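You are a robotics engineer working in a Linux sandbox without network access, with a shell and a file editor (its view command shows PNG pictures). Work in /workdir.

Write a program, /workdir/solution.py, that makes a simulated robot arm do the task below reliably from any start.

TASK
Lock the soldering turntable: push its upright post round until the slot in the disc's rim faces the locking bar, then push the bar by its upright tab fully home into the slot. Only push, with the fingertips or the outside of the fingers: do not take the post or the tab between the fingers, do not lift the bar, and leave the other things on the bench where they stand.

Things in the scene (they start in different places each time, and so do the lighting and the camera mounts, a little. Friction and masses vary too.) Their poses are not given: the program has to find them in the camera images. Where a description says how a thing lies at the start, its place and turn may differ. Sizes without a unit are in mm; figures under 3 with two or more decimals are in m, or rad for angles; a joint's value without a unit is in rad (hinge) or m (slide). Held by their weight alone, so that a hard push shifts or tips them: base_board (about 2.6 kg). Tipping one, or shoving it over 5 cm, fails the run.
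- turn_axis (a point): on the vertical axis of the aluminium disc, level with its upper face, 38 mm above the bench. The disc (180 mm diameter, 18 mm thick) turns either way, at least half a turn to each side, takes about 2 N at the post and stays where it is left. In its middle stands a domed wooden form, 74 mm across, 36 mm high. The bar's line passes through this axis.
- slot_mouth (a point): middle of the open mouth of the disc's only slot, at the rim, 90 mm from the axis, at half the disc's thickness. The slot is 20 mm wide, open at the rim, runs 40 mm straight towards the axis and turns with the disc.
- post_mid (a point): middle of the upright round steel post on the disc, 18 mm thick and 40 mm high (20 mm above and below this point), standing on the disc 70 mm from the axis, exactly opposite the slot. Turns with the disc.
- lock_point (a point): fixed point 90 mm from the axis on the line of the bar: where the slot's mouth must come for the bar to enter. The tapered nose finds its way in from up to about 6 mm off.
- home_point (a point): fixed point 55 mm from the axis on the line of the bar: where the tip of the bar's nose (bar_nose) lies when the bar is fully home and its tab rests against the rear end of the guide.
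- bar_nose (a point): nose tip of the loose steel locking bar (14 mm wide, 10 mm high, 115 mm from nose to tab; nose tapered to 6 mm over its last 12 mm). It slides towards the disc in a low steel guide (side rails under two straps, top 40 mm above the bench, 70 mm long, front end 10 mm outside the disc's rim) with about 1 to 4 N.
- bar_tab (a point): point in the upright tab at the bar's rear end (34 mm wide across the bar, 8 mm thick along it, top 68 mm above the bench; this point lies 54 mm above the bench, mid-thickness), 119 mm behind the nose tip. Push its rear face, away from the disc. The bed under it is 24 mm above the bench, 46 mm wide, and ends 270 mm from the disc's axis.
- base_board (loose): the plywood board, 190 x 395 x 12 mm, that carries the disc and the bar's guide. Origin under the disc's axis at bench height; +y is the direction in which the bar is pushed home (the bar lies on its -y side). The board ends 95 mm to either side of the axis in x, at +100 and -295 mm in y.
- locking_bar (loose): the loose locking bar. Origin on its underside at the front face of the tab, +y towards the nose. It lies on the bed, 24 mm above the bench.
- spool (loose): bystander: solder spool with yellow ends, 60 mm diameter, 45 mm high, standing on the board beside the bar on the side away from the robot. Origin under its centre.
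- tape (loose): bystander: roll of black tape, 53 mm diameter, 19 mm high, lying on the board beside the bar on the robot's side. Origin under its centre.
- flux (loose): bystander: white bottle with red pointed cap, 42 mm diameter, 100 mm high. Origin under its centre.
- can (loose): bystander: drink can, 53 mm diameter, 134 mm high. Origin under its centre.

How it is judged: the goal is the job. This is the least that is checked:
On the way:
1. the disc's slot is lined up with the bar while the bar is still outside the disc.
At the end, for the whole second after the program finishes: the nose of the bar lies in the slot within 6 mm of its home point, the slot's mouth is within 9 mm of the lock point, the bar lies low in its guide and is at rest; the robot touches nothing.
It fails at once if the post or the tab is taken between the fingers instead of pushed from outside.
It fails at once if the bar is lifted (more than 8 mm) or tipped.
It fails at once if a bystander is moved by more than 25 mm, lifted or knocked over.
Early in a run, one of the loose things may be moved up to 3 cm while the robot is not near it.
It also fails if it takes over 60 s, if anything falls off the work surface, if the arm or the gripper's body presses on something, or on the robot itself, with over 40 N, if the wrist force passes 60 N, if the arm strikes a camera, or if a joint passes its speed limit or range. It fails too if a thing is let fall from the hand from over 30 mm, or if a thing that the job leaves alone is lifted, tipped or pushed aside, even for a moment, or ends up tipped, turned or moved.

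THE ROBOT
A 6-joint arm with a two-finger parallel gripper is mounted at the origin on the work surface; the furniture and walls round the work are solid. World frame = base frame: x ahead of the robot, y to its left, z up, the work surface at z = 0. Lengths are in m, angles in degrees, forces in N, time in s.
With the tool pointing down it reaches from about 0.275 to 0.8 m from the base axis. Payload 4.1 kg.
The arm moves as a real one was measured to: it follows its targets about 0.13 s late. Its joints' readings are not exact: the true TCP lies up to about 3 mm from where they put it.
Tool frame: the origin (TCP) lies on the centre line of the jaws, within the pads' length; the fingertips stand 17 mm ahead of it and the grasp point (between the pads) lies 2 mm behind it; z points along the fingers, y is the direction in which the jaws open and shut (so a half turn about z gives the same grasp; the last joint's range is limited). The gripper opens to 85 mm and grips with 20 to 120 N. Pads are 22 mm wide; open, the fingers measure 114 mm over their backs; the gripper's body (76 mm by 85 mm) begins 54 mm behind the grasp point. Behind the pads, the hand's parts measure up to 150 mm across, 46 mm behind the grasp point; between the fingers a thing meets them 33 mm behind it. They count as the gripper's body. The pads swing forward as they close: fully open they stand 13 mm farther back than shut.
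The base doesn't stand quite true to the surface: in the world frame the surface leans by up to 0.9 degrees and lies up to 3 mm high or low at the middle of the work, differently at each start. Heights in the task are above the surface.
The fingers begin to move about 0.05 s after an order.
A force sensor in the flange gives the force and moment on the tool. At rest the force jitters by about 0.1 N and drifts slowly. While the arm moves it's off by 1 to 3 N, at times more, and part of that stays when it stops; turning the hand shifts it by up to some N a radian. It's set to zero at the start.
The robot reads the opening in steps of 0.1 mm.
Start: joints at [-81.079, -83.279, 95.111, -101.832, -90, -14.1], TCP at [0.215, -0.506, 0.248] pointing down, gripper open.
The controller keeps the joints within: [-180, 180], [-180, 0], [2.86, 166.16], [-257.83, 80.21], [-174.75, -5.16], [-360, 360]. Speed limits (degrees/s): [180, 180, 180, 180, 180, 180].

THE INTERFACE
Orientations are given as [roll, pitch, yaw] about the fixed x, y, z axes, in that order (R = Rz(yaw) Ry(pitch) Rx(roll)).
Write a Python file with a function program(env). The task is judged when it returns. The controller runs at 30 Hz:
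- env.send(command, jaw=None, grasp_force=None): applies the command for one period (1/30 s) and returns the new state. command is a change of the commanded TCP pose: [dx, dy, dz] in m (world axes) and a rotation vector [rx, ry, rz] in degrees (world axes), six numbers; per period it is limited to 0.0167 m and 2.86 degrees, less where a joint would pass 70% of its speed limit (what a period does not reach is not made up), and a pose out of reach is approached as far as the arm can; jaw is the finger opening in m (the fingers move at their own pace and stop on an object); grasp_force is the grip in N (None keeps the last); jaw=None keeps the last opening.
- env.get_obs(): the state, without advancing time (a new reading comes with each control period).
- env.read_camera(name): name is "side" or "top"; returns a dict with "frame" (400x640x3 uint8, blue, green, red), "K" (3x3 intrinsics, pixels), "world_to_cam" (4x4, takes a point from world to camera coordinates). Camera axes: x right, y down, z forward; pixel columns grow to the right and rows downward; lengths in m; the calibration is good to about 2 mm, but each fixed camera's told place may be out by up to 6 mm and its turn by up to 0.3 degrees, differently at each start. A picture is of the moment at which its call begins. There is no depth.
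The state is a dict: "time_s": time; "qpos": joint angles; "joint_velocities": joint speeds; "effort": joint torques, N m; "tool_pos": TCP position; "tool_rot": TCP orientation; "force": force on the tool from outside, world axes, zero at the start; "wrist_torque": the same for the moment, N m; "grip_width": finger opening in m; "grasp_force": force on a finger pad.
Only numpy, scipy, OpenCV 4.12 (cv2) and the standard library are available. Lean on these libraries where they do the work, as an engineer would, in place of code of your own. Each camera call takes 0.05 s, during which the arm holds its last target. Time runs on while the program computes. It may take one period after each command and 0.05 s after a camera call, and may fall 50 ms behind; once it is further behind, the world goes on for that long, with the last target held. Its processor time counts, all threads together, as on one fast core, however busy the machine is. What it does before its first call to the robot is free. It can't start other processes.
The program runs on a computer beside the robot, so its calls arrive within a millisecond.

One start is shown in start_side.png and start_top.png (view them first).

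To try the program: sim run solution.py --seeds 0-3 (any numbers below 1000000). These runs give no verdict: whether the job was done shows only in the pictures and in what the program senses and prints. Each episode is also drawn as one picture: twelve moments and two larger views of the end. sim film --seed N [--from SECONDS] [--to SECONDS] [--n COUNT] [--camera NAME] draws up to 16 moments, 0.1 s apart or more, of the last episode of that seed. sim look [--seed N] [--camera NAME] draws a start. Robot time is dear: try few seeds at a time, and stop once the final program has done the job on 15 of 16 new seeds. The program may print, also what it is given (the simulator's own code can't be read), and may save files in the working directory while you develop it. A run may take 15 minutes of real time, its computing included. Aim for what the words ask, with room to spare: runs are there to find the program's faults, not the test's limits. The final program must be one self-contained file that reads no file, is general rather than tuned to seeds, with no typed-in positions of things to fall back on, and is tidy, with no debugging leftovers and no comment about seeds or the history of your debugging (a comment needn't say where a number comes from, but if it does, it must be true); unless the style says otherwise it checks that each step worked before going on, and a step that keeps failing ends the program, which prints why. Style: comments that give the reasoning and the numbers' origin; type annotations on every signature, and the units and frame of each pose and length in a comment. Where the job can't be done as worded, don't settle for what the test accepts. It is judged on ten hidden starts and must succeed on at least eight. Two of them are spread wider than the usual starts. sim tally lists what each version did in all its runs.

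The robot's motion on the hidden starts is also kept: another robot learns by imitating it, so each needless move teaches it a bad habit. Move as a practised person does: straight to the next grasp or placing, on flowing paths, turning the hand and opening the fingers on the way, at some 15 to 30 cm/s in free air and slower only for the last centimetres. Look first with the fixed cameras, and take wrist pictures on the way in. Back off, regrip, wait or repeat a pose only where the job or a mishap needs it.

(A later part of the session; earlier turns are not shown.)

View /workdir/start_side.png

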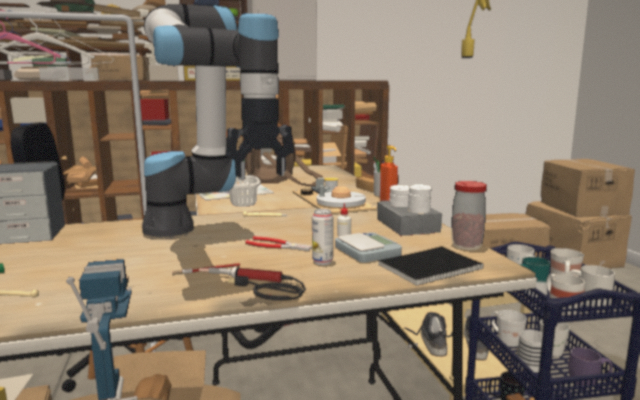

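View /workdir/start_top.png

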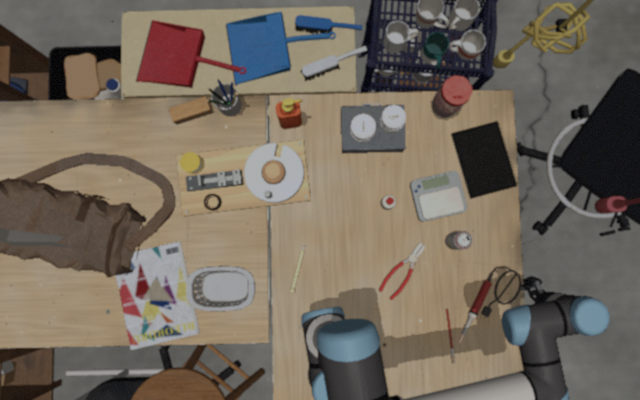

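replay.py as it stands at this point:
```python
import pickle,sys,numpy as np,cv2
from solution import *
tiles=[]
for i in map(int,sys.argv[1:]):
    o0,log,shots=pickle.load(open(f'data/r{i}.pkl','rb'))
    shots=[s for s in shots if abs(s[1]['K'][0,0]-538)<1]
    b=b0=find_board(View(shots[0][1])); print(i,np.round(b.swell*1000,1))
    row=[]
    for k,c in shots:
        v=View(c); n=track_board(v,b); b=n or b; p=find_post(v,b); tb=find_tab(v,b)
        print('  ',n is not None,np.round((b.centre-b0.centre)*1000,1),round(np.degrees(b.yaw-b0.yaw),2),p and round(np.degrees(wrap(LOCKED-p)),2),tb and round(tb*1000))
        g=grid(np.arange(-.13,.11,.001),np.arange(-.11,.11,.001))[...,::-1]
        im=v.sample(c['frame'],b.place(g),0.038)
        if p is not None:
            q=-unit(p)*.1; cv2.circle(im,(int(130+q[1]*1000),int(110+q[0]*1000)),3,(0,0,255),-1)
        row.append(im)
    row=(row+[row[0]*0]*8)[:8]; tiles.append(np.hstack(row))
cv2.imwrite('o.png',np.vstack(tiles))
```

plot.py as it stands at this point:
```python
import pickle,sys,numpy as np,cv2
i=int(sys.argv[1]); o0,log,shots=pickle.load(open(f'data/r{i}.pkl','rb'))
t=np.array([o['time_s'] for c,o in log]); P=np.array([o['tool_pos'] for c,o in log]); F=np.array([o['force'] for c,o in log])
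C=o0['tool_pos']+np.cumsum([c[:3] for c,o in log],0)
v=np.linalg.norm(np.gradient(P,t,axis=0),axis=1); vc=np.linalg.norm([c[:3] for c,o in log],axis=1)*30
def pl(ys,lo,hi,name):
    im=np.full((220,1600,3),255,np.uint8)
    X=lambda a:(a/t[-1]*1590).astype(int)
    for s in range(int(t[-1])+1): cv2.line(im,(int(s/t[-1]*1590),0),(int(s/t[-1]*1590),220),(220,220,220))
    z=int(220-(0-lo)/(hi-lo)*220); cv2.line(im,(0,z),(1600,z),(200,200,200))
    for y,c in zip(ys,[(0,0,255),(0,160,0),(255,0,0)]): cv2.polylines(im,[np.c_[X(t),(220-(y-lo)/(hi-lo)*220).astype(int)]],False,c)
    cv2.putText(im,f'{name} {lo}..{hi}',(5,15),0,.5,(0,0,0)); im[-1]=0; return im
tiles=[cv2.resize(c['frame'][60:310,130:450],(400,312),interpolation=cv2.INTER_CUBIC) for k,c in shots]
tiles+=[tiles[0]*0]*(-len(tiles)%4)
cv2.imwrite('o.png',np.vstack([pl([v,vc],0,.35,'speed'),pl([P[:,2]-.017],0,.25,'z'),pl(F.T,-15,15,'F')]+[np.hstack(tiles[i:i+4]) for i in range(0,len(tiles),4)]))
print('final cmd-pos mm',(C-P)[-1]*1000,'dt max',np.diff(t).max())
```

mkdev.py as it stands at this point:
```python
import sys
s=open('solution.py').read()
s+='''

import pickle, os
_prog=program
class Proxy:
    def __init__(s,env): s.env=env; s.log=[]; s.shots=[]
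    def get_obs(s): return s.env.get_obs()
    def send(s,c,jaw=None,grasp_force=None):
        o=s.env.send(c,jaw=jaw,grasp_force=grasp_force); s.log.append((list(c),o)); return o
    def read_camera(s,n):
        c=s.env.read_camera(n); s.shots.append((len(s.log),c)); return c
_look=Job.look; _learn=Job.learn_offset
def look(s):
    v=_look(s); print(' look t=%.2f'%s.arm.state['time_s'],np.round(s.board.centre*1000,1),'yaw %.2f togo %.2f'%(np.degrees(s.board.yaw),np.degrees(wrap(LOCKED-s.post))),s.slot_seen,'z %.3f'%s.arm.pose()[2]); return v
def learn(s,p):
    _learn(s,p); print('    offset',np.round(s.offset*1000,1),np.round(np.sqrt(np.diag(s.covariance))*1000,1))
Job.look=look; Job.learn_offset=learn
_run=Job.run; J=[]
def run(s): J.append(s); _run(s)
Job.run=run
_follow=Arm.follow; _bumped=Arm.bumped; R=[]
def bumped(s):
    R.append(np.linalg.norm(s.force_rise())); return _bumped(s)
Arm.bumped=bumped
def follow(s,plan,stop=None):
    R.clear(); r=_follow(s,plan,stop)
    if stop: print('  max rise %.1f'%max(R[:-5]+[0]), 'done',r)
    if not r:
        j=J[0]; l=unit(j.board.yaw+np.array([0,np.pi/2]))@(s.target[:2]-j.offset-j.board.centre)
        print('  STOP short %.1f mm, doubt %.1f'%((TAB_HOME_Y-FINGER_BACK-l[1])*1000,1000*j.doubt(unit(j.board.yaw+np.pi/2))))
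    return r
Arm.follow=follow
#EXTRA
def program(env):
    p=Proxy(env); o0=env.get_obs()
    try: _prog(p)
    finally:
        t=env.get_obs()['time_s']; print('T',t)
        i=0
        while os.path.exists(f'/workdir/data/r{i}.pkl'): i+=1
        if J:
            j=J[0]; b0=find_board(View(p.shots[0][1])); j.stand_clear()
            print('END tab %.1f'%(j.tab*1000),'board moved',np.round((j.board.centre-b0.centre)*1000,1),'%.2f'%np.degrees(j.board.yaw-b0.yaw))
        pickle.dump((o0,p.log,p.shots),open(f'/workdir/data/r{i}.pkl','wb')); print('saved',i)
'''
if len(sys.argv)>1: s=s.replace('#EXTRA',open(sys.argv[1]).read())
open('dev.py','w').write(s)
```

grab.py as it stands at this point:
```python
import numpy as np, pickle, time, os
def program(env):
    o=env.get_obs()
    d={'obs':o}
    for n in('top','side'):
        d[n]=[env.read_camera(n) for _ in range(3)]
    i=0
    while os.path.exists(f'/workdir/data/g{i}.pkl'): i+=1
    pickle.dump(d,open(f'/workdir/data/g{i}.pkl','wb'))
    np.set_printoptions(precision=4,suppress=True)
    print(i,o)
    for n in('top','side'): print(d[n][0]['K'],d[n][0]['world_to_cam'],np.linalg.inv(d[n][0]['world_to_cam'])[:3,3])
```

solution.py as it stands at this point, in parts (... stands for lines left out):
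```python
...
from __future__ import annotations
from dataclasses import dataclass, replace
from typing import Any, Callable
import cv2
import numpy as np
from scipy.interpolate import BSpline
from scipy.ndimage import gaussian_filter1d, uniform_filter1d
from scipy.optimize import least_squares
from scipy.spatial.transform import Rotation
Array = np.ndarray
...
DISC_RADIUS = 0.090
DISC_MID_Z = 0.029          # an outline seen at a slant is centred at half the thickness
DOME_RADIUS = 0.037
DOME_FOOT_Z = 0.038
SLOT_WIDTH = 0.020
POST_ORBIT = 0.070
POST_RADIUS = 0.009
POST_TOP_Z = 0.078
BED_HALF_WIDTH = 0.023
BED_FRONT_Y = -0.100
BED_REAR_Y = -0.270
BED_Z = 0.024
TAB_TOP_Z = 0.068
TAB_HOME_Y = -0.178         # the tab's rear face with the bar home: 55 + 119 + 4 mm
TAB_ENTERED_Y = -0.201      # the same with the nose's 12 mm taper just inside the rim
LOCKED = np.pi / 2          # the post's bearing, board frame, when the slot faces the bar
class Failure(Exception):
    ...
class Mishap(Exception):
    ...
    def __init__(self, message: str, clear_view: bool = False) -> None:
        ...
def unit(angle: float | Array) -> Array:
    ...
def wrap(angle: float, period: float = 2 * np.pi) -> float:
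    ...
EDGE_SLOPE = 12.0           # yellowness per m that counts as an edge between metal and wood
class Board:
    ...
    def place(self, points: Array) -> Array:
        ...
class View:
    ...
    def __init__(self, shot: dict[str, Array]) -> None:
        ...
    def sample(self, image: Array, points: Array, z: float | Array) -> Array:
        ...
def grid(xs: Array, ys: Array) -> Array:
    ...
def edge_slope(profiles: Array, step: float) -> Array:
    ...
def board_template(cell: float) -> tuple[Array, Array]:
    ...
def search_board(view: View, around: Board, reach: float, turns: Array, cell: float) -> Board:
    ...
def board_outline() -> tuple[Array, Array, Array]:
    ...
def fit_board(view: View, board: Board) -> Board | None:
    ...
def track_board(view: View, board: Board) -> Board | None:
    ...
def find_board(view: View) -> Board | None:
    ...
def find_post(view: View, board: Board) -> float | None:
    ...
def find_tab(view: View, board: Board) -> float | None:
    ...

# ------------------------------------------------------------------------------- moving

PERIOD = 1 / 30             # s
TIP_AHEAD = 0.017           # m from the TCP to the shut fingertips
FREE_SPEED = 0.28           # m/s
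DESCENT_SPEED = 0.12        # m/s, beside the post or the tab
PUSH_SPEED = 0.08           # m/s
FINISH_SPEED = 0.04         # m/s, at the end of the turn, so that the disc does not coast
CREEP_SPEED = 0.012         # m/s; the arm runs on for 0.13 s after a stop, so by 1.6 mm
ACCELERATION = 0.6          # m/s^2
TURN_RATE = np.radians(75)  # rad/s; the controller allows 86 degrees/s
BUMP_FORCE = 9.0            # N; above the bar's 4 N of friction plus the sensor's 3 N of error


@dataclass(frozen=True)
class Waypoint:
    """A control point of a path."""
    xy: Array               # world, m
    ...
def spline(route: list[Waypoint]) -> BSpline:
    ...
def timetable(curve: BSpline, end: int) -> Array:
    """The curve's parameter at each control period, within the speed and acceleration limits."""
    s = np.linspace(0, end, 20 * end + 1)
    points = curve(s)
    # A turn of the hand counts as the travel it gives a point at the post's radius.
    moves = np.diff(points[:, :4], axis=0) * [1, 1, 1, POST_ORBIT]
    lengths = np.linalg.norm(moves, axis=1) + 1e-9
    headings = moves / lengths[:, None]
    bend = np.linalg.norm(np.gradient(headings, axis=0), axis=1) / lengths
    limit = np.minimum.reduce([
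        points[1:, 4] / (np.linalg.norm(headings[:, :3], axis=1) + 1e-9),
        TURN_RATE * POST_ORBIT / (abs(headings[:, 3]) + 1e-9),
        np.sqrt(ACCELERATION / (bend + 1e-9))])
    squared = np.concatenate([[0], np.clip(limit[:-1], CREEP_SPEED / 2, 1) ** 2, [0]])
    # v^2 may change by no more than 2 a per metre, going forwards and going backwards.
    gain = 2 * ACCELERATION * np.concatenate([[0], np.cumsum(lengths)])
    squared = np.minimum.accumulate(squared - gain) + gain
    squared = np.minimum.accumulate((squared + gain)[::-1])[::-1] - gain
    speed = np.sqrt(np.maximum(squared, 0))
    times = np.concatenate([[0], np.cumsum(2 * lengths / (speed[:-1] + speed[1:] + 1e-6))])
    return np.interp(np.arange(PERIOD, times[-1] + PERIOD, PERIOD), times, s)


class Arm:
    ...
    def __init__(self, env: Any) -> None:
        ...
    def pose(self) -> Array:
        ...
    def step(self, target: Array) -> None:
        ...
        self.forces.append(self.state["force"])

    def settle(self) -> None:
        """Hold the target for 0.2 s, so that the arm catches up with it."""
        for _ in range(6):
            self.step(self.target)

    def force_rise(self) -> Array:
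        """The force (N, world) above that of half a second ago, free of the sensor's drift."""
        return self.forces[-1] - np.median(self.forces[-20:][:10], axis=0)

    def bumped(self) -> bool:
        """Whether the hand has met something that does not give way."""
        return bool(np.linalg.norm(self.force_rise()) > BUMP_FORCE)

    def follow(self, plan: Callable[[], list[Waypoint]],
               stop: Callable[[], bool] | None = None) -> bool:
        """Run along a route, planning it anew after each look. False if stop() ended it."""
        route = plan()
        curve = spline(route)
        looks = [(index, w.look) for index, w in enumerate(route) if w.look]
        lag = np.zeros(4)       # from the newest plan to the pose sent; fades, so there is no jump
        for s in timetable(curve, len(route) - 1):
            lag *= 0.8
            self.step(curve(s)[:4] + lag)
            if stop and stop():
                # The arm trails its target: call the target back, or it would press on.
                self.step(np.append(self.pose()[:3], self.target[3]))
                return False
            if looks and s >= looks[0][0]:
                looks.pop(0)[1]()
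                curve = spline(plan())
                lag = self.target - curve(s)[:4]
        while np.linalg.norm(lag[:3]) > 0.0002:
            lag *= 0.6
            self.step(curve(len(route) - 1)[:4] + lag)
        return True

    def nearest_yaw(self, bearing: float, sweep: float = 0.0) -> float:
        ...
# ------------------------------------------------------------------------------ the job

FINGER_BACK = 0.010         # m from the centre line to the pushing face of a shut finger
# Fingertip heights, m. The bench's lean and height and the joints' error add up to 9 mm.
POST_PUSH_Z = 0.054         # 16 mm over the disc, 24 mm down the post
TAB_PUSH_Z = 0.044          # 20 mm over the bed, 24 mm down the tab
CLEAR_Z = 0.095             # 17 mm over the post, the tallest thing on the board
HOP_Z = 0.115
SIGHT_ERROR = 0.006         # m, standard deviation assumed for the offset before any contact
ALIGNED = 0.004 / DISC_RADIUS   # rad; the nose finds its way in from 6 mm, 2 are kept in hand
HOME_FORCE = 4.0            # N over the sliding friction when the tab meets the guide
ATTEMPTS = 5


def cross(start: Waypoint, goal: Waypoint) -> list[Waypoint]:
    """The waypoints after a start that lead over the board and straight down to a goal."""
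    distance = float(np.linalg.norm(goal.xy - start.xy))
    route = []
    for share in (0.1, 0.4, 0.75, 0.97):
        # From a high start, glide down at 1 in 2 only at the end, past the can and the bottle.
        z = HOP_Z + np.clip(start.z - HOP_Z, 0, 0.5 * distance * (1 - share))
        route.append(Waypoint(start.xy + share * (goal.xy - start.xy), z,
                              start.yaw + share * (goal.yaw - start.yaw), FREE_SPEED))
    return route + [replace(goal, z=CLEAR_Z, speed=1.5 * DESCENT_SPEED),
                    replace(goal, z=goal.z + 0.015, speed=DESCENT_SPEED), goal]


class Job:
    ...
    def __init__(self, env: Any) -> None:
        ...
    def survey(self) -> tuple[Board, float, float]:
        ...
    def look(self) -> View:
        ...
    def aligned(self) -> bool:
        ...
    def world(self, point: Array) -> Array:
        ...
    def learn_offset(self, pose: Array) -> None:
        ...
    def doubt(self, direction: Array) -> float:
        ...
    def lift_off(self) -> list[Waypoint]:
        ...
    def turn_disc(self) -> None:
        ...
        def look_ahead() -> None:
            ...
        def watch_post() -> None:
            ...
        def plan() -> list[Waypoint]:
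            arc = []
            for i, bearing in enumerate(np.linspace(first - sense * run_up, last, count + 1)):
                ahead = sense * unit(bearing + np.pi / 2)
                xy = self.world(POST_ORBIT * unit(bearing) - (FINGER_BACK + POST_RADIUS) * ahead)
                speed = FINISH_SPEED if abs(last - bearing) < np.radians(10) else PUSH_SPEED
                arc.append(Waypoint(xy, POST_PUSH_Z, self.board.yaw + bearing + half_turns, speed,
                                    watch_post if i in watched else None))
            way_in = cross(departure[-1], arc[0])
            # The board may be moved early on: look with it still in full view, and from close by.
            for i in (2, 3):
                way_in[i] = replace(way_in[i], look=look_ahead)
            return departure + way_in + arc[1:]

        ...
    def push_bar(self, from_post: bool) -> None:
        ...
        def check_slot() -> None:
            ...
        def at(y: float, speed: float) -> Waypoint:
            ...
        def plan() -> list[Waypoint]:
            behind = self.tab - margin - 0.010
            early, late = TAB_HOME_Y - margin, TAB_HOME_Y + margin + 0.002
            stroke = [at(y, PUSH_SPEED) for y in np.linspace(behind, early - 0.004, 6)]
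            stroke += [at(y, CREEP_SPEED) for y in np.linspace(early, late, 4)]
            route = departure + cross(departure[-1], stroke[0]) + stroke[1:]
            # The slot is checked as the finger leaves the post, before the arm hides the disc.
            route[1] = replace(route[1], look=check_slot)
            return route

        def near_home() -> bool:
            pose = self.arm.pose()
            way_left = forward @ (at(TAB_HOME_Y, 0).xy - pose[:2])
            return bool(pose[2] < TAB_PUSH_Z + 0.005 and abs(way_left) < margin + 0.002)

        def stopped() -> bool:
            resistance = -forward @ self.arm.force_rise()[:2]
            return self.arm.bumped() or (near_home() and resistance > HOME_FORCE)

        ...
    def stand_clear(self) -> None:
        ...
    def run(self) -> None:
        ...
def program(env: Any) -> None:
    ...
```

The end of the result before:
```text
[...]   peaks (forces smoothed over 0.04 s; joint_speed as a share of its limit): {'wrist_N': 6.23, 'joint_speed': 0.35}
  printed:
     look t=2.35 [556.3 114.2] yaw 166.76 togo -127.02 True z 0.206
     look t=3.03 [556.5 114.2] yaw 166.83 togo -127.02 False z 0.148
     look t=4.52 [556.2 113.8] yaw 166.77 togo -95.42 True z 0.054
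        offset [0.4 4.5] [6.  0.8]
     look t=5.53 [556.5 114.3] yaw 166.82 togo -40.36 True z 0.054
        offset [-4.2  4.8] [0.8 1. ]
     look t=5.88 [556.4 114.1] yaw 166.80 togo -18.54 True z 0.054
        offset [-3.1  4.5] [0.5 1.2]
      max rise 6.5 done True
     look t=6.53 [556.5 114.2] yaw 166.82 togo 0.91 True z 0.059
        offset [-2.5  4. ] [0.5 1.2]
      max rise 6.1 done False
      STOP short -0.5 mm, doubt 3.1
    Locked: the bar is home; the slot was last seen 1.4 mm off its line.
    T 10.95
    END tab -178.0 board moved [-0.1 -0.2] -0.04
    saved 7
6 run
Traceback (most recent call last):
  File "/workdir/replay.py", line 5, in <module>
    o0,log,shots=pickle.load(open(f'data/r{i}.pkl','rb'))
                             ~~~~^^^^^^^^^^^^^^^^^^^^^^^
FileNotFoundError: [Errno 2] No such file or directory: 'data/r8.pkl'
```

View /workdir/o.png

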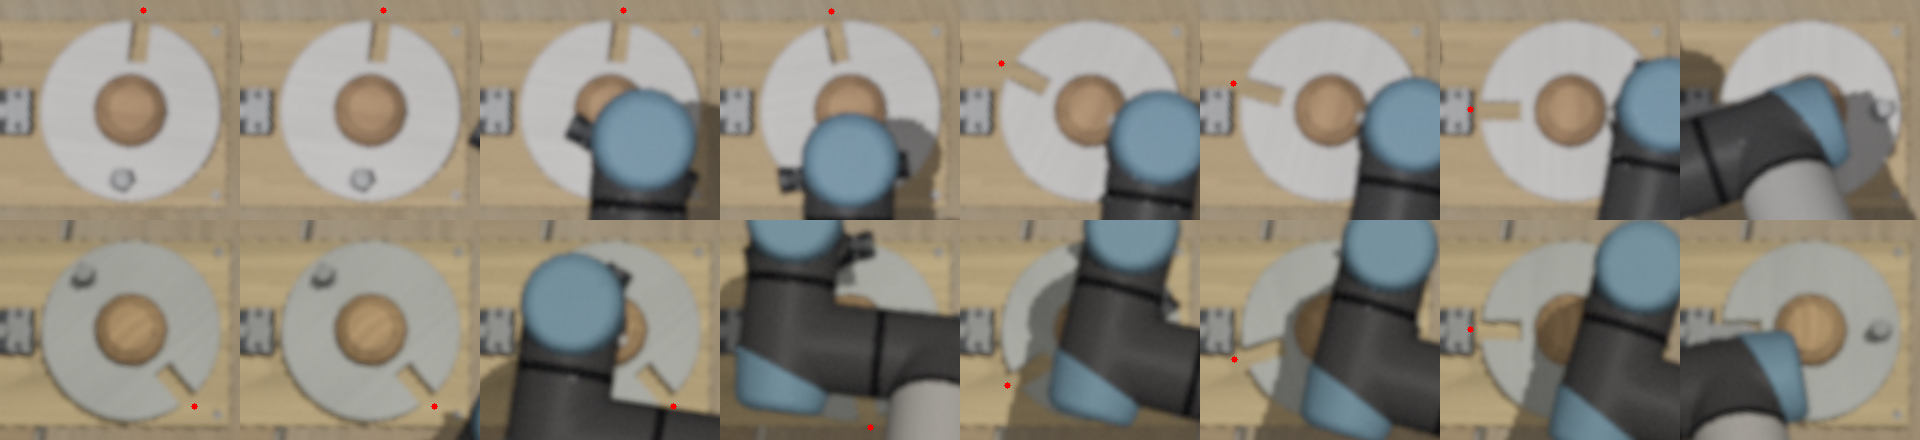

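```bash
cd /workdir; sed -i 's|i=0$|i=abs(int(o0["effort"][0]*1e5))|' mkdev.py; python3 plot.py 5; python3 - <<'E'
import pickle,numpy as np
for i in range(1,8):
    o0,log,shots=pickle.load(open(f'data/r{i}.pkl','rb'))
    F=np.array([o['force'] for c,o in log]); t=np.array([o['time_s'] for c,o in log])
    for n in (1,3):
        r=np.array([np.linalg.norm(np.median(F[k-n+1:k+1],0)-np.median(F[k-19:k-9],0)) for k in range(20,len(F))])
        o=np.argsort(-r)[:8]; print(i,n,[(round(t[k+20],1).item(),round(r[k],1).item()) for k in o])
E
```

View /workdir/o.png

```text
final cmd-pos mm [-0.03509264 -0.33472033  0.02724156] dt max 0.08340000000000103
1 1 [(8.8, 10.8), (8.8, 10.0), (8.8, 9.6), (4.1, 8.6), (4.2, 8.5), (4.2, 8.2), (6.9, 7.6), (4.3, 7.5)]
1 3 [(8.8, 10.0), (8.9, 9.9), (8.8, 9.4), (4.2, 7.8), (4.2, 7.8), (4.2, 7.7), (4.3, 7.6), (6.9, 7.4)]
2 1 [(9.7, 8.1), (9.7, 7.3), (4.4, 6.2), (9.6, 6.2), (4.3, 6.1), (6.7, 5.6), (6.7, 5.6), (4.5, 5.6)]
2 3 [(9.7, 7.3), (9.8, 7.3), (9.7, 6.2), (6.7, 5.3), (4.5, 5.1), (4.4, 5.0), (4.4, 5.0), (4.4, 4.9)]
3 1 [(8.8, 8.3), (4.4, 7.0), (8.8, 7.0), (8.7, 6.3), (3.6, 6.3), (3.9, 6.0), (4.4, 5.9), (4.4, 5.8)]
3 3 [(8.8, 7.1), (8.8, 6.9), (4.4, 6.2), (8.8, 6.1), (4.4, 5.8), (4.5, 5.6), (3.7, 5.4), (3.8, 5.3)]
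4 1 [(10.0, 8.7), (10.0, 7.7), (3.5, 7.2), (10.0, 6.3), (4.9, 6.3), (5.0, 6.2), (4.9, 6.1), (4.8, 5.6)]
4 3 [(10.0, 7.7), (10.0, 7.7), (10.0, 6.4), (5.0, 6.2), (5.0, 6.1), (4.9, 5.5), (10.1, 5.4), (4.9, 5.3)]
5 1 [(3.8, 9.3), (14.6, 7.6), (14.7, 7.0), (8.5, 6.7), (8.4, 6.5), (8.3, 5.9), (14.6, 5.8), (8.3, 5.6)]
5 3 [(14.7, 6.9), (14.7, 6.8), (8.4, 6.1), (8.4, 5.8), (14.6, 5.7), (8.4, 5.5), (8.5, 5.4), (8.6, 5.2)]
6 1 [(8.4, 7.5), (4.0, 7.2), (4.2, 6.6), (4.1, 6.3), (8.5, 6.3), (4.3, 6.0), (5.8, 5.8), (4.2, 5.8)]
6 3 [(4.2, 6.7), (4.1, 6.7), (8.5, 6.3), (8.5, 6.3), (4.2, 6.0), (4.2, 5.7), (4.0, 5.6), (4.2, 5.5)]
7 1 [(10.4, 7.2), (4.0, 6.5), (9.0, 6.1), (5.0, 5.7), (10.4, 5.5), (5.2, 5.3), (4.1, 5.3), (10.3, 5.1)]
7 3 [(10.4, 5.5), (10.4, 5.3), (10.4, 5.0), (5.0, 5.0), (4.2, 4.9), (4.2, 4.9), (5.0, 4.8), (5.1, 4.6)]
```

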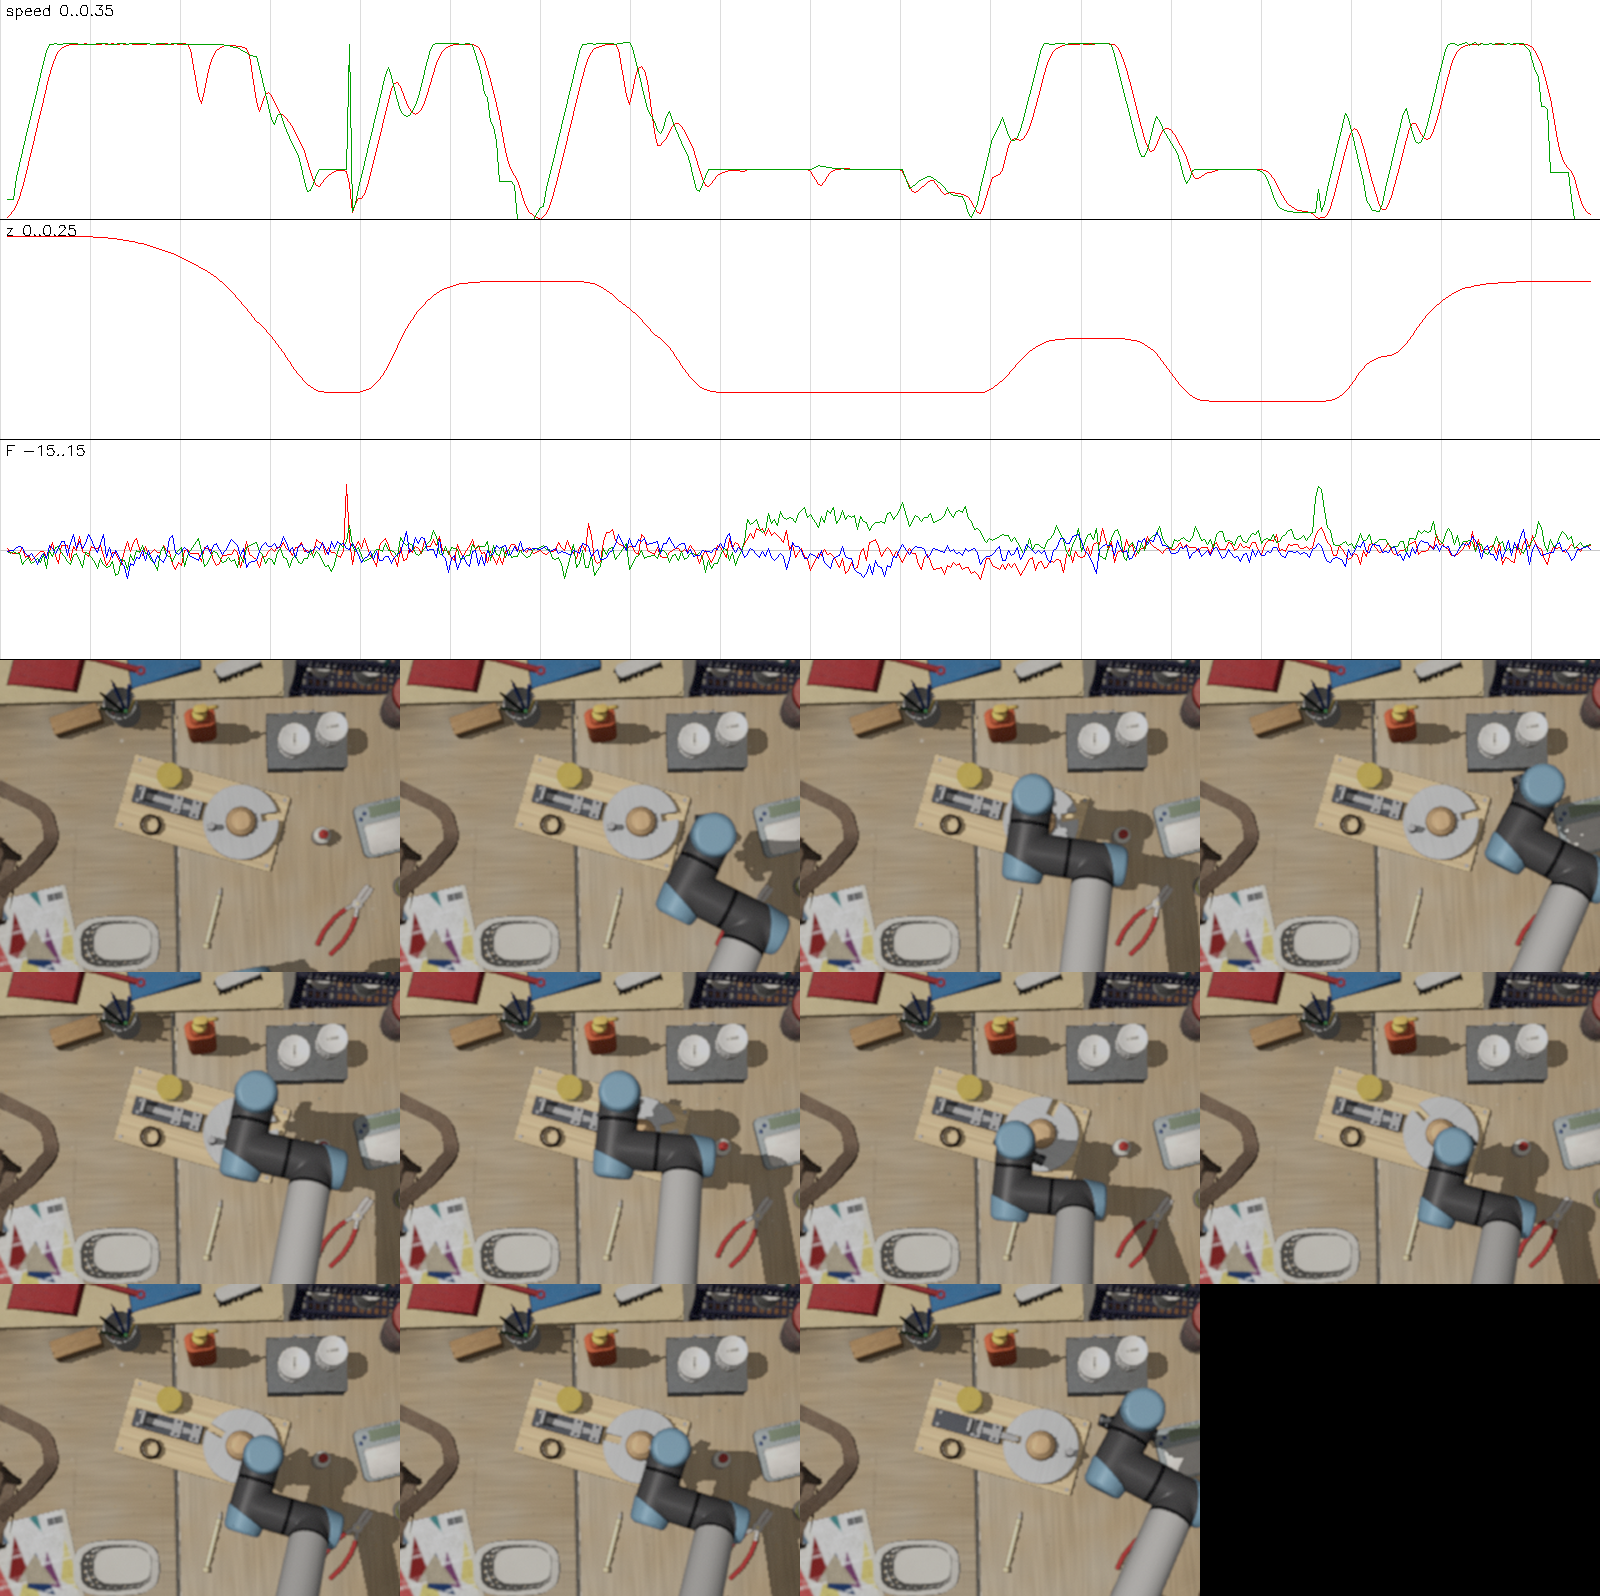

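```bash
cd /workdir; python3 - <<'E'
s=open('solution.py').read()
def rep(a,b):
    global s
    assert s.count(a)==1,(s.count(a),a); s=s.replace(a,b)
a=s.index('    def force_rise'); b=s.index('    def follow')
s=s[:a]+'''    def force_rise(self, periods: int) -> Array:
        """The force (N, world) above that of some periods ago, which is free of the drift.

        Medians on both sides drop single spikes, such as the tap on first meeting the post.
        """
        earlier = self.forces[-periods - 3:][:7]
        return np.median(self.forces[-3:], axis=0) - np.median(earlier, axis=0)

    def bumped(self) -> bool:
        """Whether the hand has met something in the last half second that does not give way."""
        return bool(np.linalg.norm(self.force_rise(15)) > BUMP_FORCE)

'''+s[b:]
rep("BUMP_FORCE = 9.0            # N; above the bar's 4 N of friction plus the sensor's 3 N of error","BUMP_FORCE = 13.0           # N; pushing the post with the hand turning reads up to 8")
rep("HOME_FORCE = 4.0            # N over the sliding friction when the tab meets the guide",
"""HOME_FORCE = 4.0            # N over the sliding friction: more than the sensor's 3 N of error
JAM_FORCE = 9.0             # N; more than that error and the bar's 4 N of friction together""")
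rep('''            resistance = -forward @ self.arm.force_rise()[:2]
            return self.arm.bumped() or (near_home() and resistance > HOME_FORCE)
''','''            # Near home the reference is only 7 periods old, so it has the bar's friction in it.
            periods, limit = (7, HOME_FORCE) if near_home() else (15, JAM_FORCE)
            low = self.arm.pose()[2] < TAB_PUSH_Z + 0.005
            resistance = -forward @ self.arm.force_rise(periods)[:2]
            return (low and resistance > limit) or self.arm.bumped()
''')
rep('''            pose = self.arm.pose()
            way_left = forward @ (at(TAB_HOME_Y, 0).xy - pose[:2])
            return bool(pose[2] < TAB_PUSH_Z + 0.005 and abs(way_left) < margin + 0.002)
''','''            home = at(TAB_HOME_Y, CREEP_SPEED)
            return bool(np.linalg.norm([*home.xy, home.z] - self.arm.pose()[:3]) < margin + 0.002)
''')
rep("FINISH_SPEED = 0.04         # m/s, at the end of the turn, so that the disc does not coast","GENTLE_SPEED = 0.05         # m/s, to meet the post or tab softly and not leave the disc coasting")
rep("PUSH_SPEED = 0.08 ","PUSH_SPEED = 0.09 ")
rep('''                speed = FINISH_SPEED if abs(last - bearing) < np.radians(10) else PUSH_SPEED
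''','''                under_way = sense * (bearing - first) > run_up / 2
                speed = PUSH_SPEED if under_way and abs(last - bearing) > 0.2 else GENTLE_SPEED
''')
rep('''            stroke = [at(y, PUSH_SPEED) for y in np.linspace(behind, early - 0.004, 6)]
''','''            stroke = [at(y, GENTLE_SPEED if y < self.tab + margin else PUSH_SPEED)
                      for y in np.linspace(behind, early - 0.004, 8)]
''')
rep("behind = self.tab - margin - 0.010","behind = self.tab - margin - 0.008")
rep("20 * end + 1","60 * end + 1")
rep("HOP_Z = 0.115","HOP_Z = 0.130               # the crest of a move over the board, high enough for a round path")
rep("(0.1, 0.4, 0.75, 0.97)","(0.12, 0.4, 0.72, 0.94)")
rep("replace(goal, z=goal.z + 0.015, speed=DESCENT_SPEED), goal]","replace(goal, z=goal.z + 0.012, speed=DESCENT_SPEED), goal]")
open('solution.py','w').write(s)
s=open('mkdev.py').read()
s=s.replace("s.force_rise())","s.force_rise(15))")
s=s.replace("np.linalg.norm(s.force_rise(15))","np.linalg.norm(s.force_rise(15))")
open('mkdev.py','w').write(s)
E
python3 mkdev.py; sim run dev.py --seeds 8-13 | grep -v drawn | tee out.txt; python3 plot.py $(grep saved out.txt | head -1 | awk '{print $2}'); cp o.png o2.png;  python3 replay.py $(grep saved out.txt | awk '{print $2}') >/dev/null
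```

View /workdir/o2.png

View /workdir/o.png

```text
seed 8: ran (13.58 s, 0.05 s of it while the program computed)
  peaks (forces smoothed over 0.04 s; joint_speed as a share of its limit): {'wrist_N': 9.86, 'joint_speed': 0.58}
  printed:
     look t=2.02 [534.4 105.9] yaw 182.78 togo 82.90 True z 0.220
     look t=2.63 [534.3 105.9] yaw 182.76 togo 82.88 True z 0.170
     look t=4.12 [534.3 106. ] yaw 182.77 togo 63.86 True z 0.054
        offset [-2.6  6. ] [5.5 2.5]
     look t=4.60 [534.2 105.9] yaw 182.76 togo 38.02 True z 0.054
        offset [-2.6  6. ] [1.4 1.5]
     look t=4.92 [534.4 105.9] yaw 182.79 togo 19.20 True z 0.054
        offset [-3.2  5.7] [0.8 1.5]
      max rise 6.2 done True
     look t=5.53 [534.3 106. ] yaw 182.78 togo -0.02 True z 0.059
        offset [-3.1  5.7] [0.5 1.4]
      max rise 5.0 done False
      STOP short 1.2 mm, doubt 3.5
    Locked: the bar is home; the slot was last seen 0.0 mm off its line.
    T 9.7833
    END tab -178.0 board moved [-0.  -0.1] -0.03
    saved 16750
seed 9: ran (13.93 s)
  peaks (forces smoothed over 0.04 s; joint_speed as a share of its limit): {'wrist_N': 9.68, 'joint_speed': 0.59}
  printed:
     look t=2.05 [511.8  80.8] yaw 182.27 togo 123.48 True z 0.221
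     look t=2.70 [512.   80.7] yaw 182.32 togo 123.48 True z 0.168
     look t=4.35 [512.   80.8] yaw 182.31 togo 96.38 True z 0.054
        offset [0.1 0.9] [6.  0.8]
     look t=5.23 [511.8  80.5] yaw 182.24 togo 30.46 True z 0.054
        offset [-10.1   1.9] [0.9 0.9]
     look t=5.55 [511.9  80.7] yaw 182.29 togo 15.01 True z 0.054
        offset [-10.7   1.8] [0.6 1.1]
      max rise 6.0 done True
     look t=6.17 [512.   80.7] yaw 182.27 togo -0.40 True z 0.059
        offset [-10.9   1.7] [0.5 1.2]
      max rise 4.3 done False
      STOP short 1.1 mm, doubt 3.1
    Locked: the bar is home; the slot was last seen 0.6 mm off its line.
    T 10.2167
    END tab -178.0 board moved [ 0.1 -0. ] 0.01
    saved 37206
seed 10: ran (14.5 s)
  peaks (forces smoothed over 0.04 s; joint_speed as a share of its limit): {'wrist_N': 10.3, 'joint_speed': 0.46}
  printed:
     look t=1.85 [481.4 -39.7] yaw 164.31 togo 177.01 True z 0.212
     look t=2.40 [481.1 -40.2] yaw 164.28 togo 176.75 True z 0.163
     look t=4.75 [481.3 -39.9] yaw 164.30 togo 96.04 True z 0.054
        offset [0.7 1.5] [5.6 2.4]
     look t=5.63 [481.2 -40. ] yaw 164.29 togo 37.48 True z 0.054
        offset [-0.7  2.1] [1.1 0.7]
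     look t=5.95 [481.2 -40. ] yaw 164.29 togo 18.63 True z 0.054
        offset [-1.1  2.2] [0.9 1. ]
      max rise 4.9 done True
     look t=6.57 [481.2 -40. ] yaw 164.28 togo -0.36 True z 0.059
        offset [-1.3  2.2] [0.6 1.2]
      max rise 4.6 done False
      STOP short -0.5 mm, doubt 3.1
    Locked: the bar is home; the slot was last seen 0.6 mm off its line.
    T 10.7833
    END tab -178.0 board moved [-0.  -0.1] 0.02
    saved 14998
seed 11: ran (13.53 s)
  peaks (forces smoothed over 0.04 s; joint_speed as a share of its limit): {'wrist_N': 8.53, 'joint_speed': 0.36}
  printed:
     look t=1.95 [508.9  23. ] yaw 161.14 togo -86.84 True z 0.216
     look t=2.53 [509.1  22.9] yaw 161.21 togo -87.00 True z 0.167
     look t=3.98 [509.   22.7] yaw 161.21 togo -65.33 True z 0.054
        offset [6.  8.4] [4.9 3.5]
     look t=4.53 [509.1  22.8] yaw 161.23 togo -35.38 True z 0.054
        offset [9.2 6.3] [1.  1.6]
     look t=4.85 [508.9  23. ] yaw 161.14 togo -17.20 True z 0.054
        offset [10.1  5.6] [0.5 1.5]
      max rise 7.0 done True
     look t=5.43 [508.8  23.1] yaw 161.11 togo 0.97 True z 0.059
        offset [10.7  4.7] [0.6 1.4]
      max rise 5.1 done False
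      STOP short 0.7 mm, doubt 3.4
    Locked: the bar is home; the slot was last seen 1.5 mm off its line.
    T 9.8167
    END tab -179.0 board moved [-0.1 -0. ] 0.01
    saved 3877
seed 12: ran (14.77 s)
  peaks (forces smoothed over 0.04 s; joint_speed as a share of its limit): {'wrist_N': 9.27, 'joint_speed': 0.36}
  printed:
     look t=2.35 [528.4 170.8] yaw 165.07 togo -139.98 True z 0.223
     look t=3.07 [528.  170.8] yaw 164.96 togo -139.98 False z 0.171
     look t=5.05 [528.4 170.6] yaw 165.09 togo -92.88 True z 0.054
        offset [0.2 1.2] [5.9 1.3]
     look t=5.97 [528.4 170.9] yaw 165.08 togo -33.03 True z 0.054
        offset [-0.8  1.4] [0.7 1. ]
     look t=6.18 [528.4 170.9] yaw 165.06 togo -20.10 True z 0.054
        offset [-0.4  1.3] [0.5 1.2]
      max rise 5.9 done True
     look t=6.80 [528.4 170.8] yaw 165.07 togo 0.73 True z 0.059
        offset [0.2 0.9] [0.5 1.3]
      max rise 5.2 done False
      STOP short -1.0 mm, doubt 3.2
    Locked: the bar is home; the slot was last seen 1.1 mm off its line.
    T 11.05
    END tab -177.0 board moved [-0.1 -0.2] 0.04
    saved 9841
seed 13: ran (13.68 s, 0.08 s of it while the program computed)
  peaks (forces smoothed over 0.04 s; joint_speed as a share of its limit): {'wrist_N': 9.26, 'joint_speed': 0.55}
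  printed:
     look t=2.25 [551.5 161.6] yaw 167.60 togo -68.33 True z 0.223
     look t=2.93 [551.6 161.6] yaw 167.60 togo -68.38 True z 0.172
     look t=4.45 [551.6 161.9] yaw 167.60 togo -56.11 True z 0.054
        offset [-1.5 -1.3] [4.1 4.5]
     look t=4.73 [551.7 161.8] yaw 167.65 togo -39.50 True z 0.054
        offset [-3.3  0.4] [1.7 2.8]
     look t=5.05 [551.7 161.6] yaw 167.67 togo -19.75 True z 0.054
        offset [-3.3  0.4] [0.7 2. ]
      max rise 4.7 done True
     look t=5.63 [551.6 161.5] yaw 167.63 togo -0.49 True z 0.059
        offset [-3.5  0.8] [0.5 1.6]
      max rise 4.1 done False
      STOP short 1.2 mm, doubt 4.1
    Locked: the bar is home; the slot was last seen 0.8 mm off its line.
    T 9.8833
    END tab -178.0 board moved [-0.2 -0.4] -0.03
    saved 14002
6 run
final cmd-pos mm [ 0.00950914 -0.20224022  0.01496149] dt max 0.08340000000000014
```

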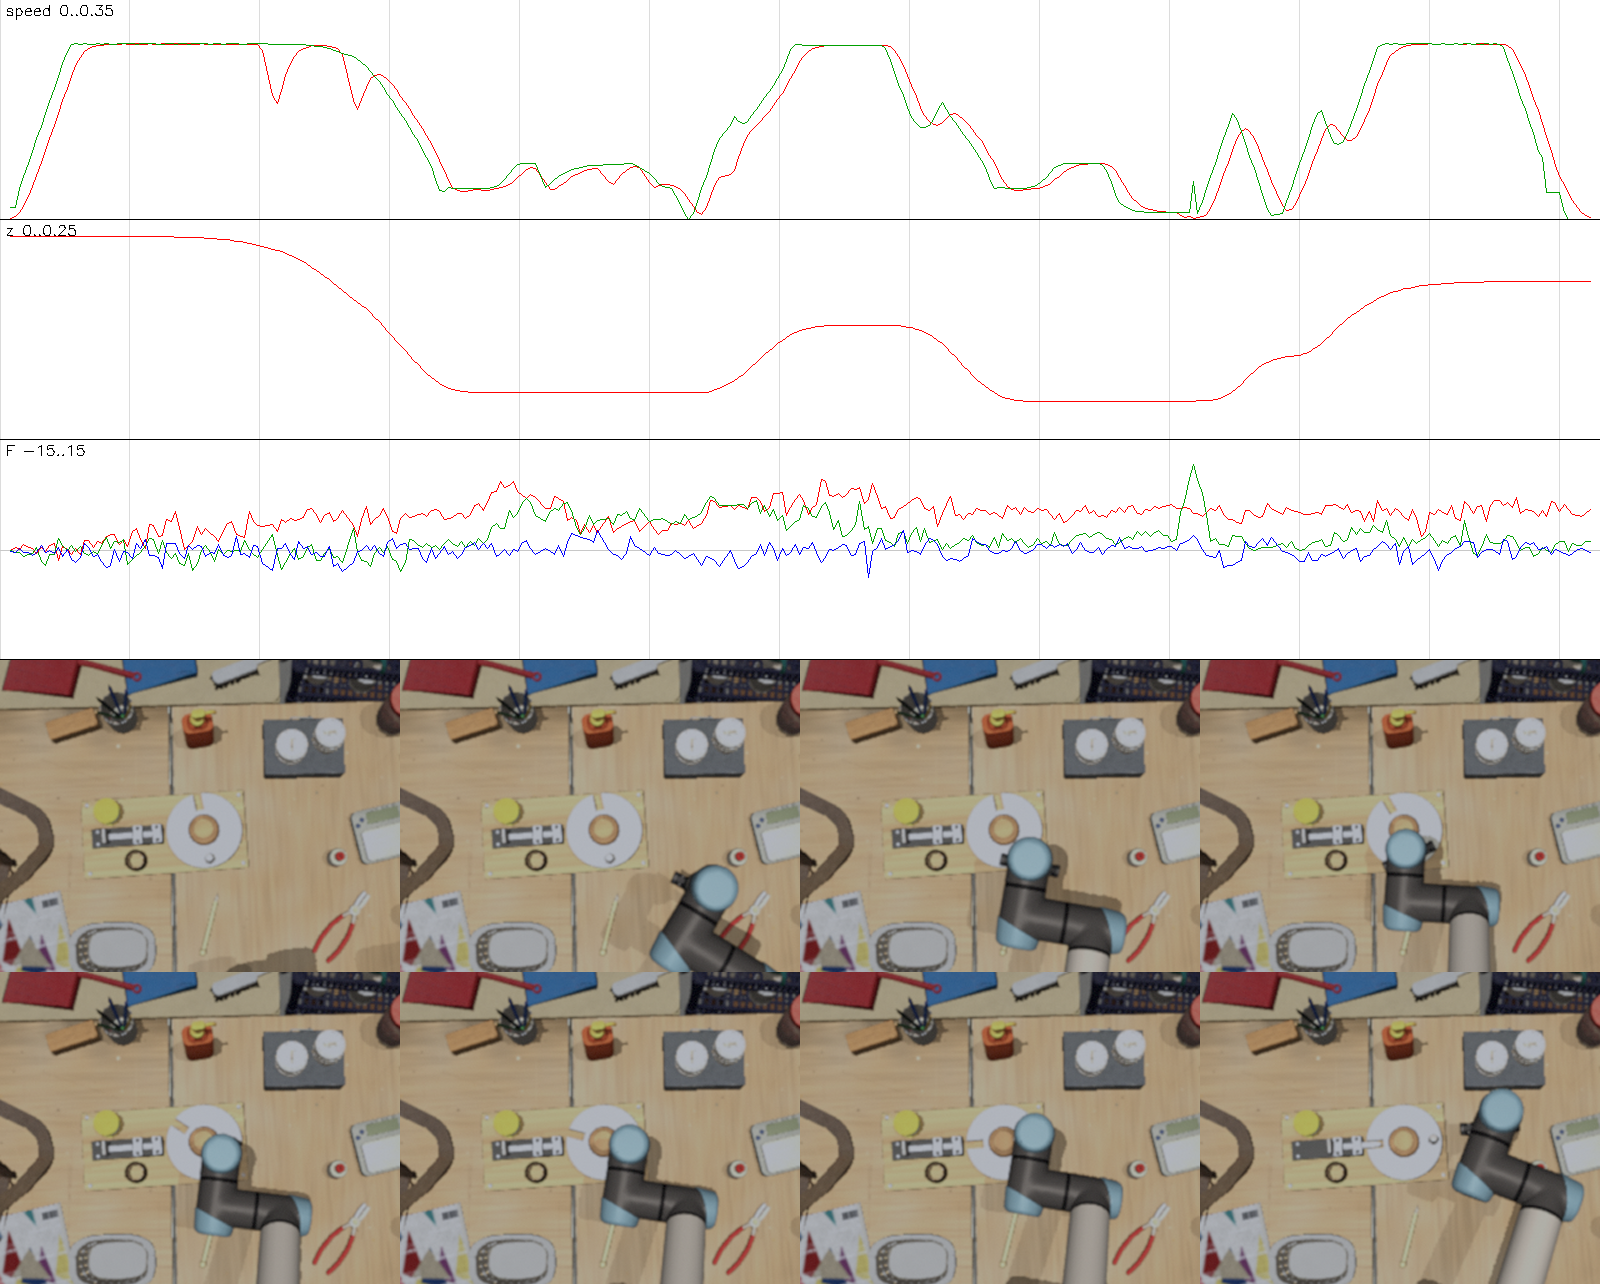

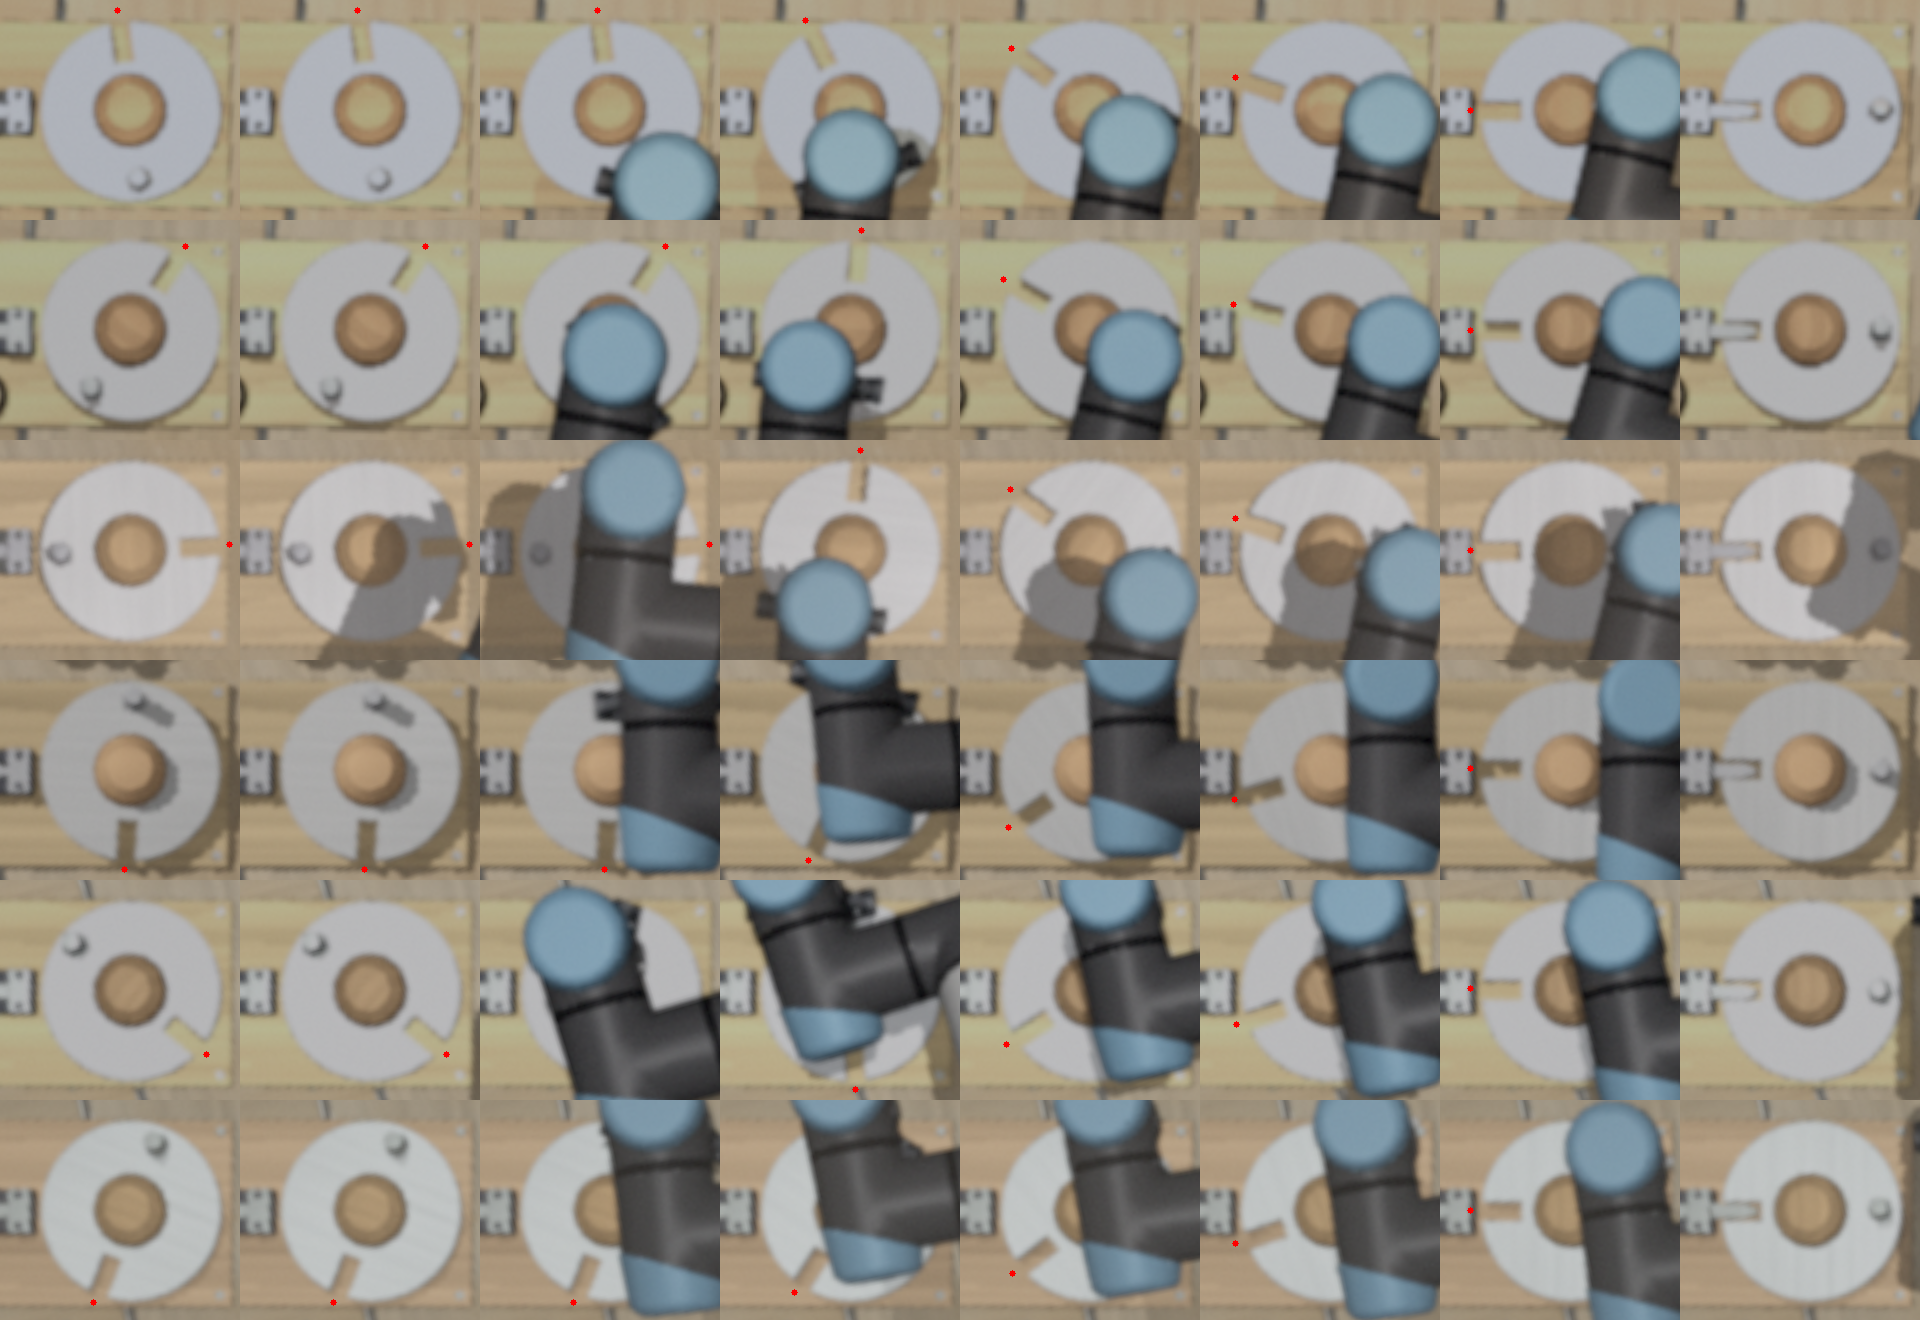

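```bash
cd /workdir; sed -i 's/^SIGHT_ERROR = 0.006 /SIGHT_ERROR = 0.007 /' solution.py; cat > stress.py <<'E'
import pickle,glob,numpy as np,cv2,collections
cv2.setNumThreads(1)
from solution import *
rng=np.random.default_rng(0)
st=collections.defaultdict(lambda:[0,0,0])
for f in glob.glob('data/r*.pkl'):
    o0,log,shots=pickle.load(open(f,'rb')); shots=[s for s in shots if abs(s[1]['K'][0,0]-538)<1]
    b0=find_board(View(shots[0][1]))
    for j,(k,c) in enumerate(shots[:7]):
        v=View(c)
        for _ in range(6):
            b=track_board(v,replace(b0,centre=b0.centre+0.03*unit(rng.uniform(0,7)),yaw=b0.yaw+rng.uniform(-.15,.15)))
            e=None if b is None else (np.linalg.norm(b.centre-b0.centre)>0.0015 or abs(b.yaw-b0.yaw)>0.008)
            st[j][2 if e is None else int(e)]+=1
print('track ok/wrong/none',dict(st))
for name,fn in dict(dark=lambda f:f*.45,bright=lambda f:f*1.35,warm=lambda f:f*[.8,1,1.12],vwarm=lambda f:f*[.68,.95,1.15],cool=lambda f:f*[1.15,1,.88],vcool=lambda f:f*[1.25,1,.85],pale=lambda f:.6*f+.4*f.mean(2,keepdims=True)).items():
    ok=0;bad=[]
    for i in range(14):
        c=pickle.load(open(f'data/g{i}.pkl','rb'))['top'][0]; v=View(c); b0=find_board(v); p0=find_post(v,b0); t0=find_tab(v,b0)
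        c=dict(c,frame=np.clip(fn(c['frame'].astype(float))+rng.normal(0,1.2,c['frame'].shape),0,255).astype(np.uint8))
        v=View(c); b=find_board(v)
        if b is None: bad.append((i,'board')); continue
        p=find_post(v,b); t=find_tab(v,b)
        if np.linalg.norm(b.centre-b0.centre)>.0015: bad.append((i,'pos'))
        elif p is None or abs(wrap(p-p0))>.015: bad.append((i,'post',p))
        elif t is None or abs(t-t0)>.0035: bad.append((i,'tab',t,t0))
        else: ok+=1
    print(name,ok,bad)
E
OMP_NUM_THREADS=1 python3 stress.py
```

```text
track ok/wrong/none {0: [84, 0, 0], 1: [84, 0, 0], 2: [84, 0, 0], 3: [78, 0, 6], 4: [84, 0, 0], 5: [78, 0, 6], 6: [84, 0, 0]}
dark 14 []
bright 14 []
warm 11 [(1, 'board'), (3, 'board'), (12, 'board')]
vwarm 0 [(0, 'board'), (1, 'board'), (2, 'board'), (3, 'board'), (4, 'board'), (5, 'board'), (6, 'board'), (7, 'board'), (8, 'board'), (9, 'board'), (10, 'board'), (11, 'board'), (12, 'board'), (13, 'board')]
cool 3 [(0, 'board'), (2, 'board'), (3, 'board'), (4, 'board'), (5, 'board'), (6, 'board'), (7, 'board'), (9, 'board'), (10, 'board'), (12, 'board'), (13, 'board')]
vcool 0 [(0, 'board'), (1, 'board'), (2, 'board'), (3, 'board'), (4, 'board'), (5, 'board'), (6, 'board'), (7, 'board'), (8, 'board'), (9, 'board'), (10, 'board'), (11, 'board'), (12, 'board'), (13, 'board')]
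pale 14 []
```

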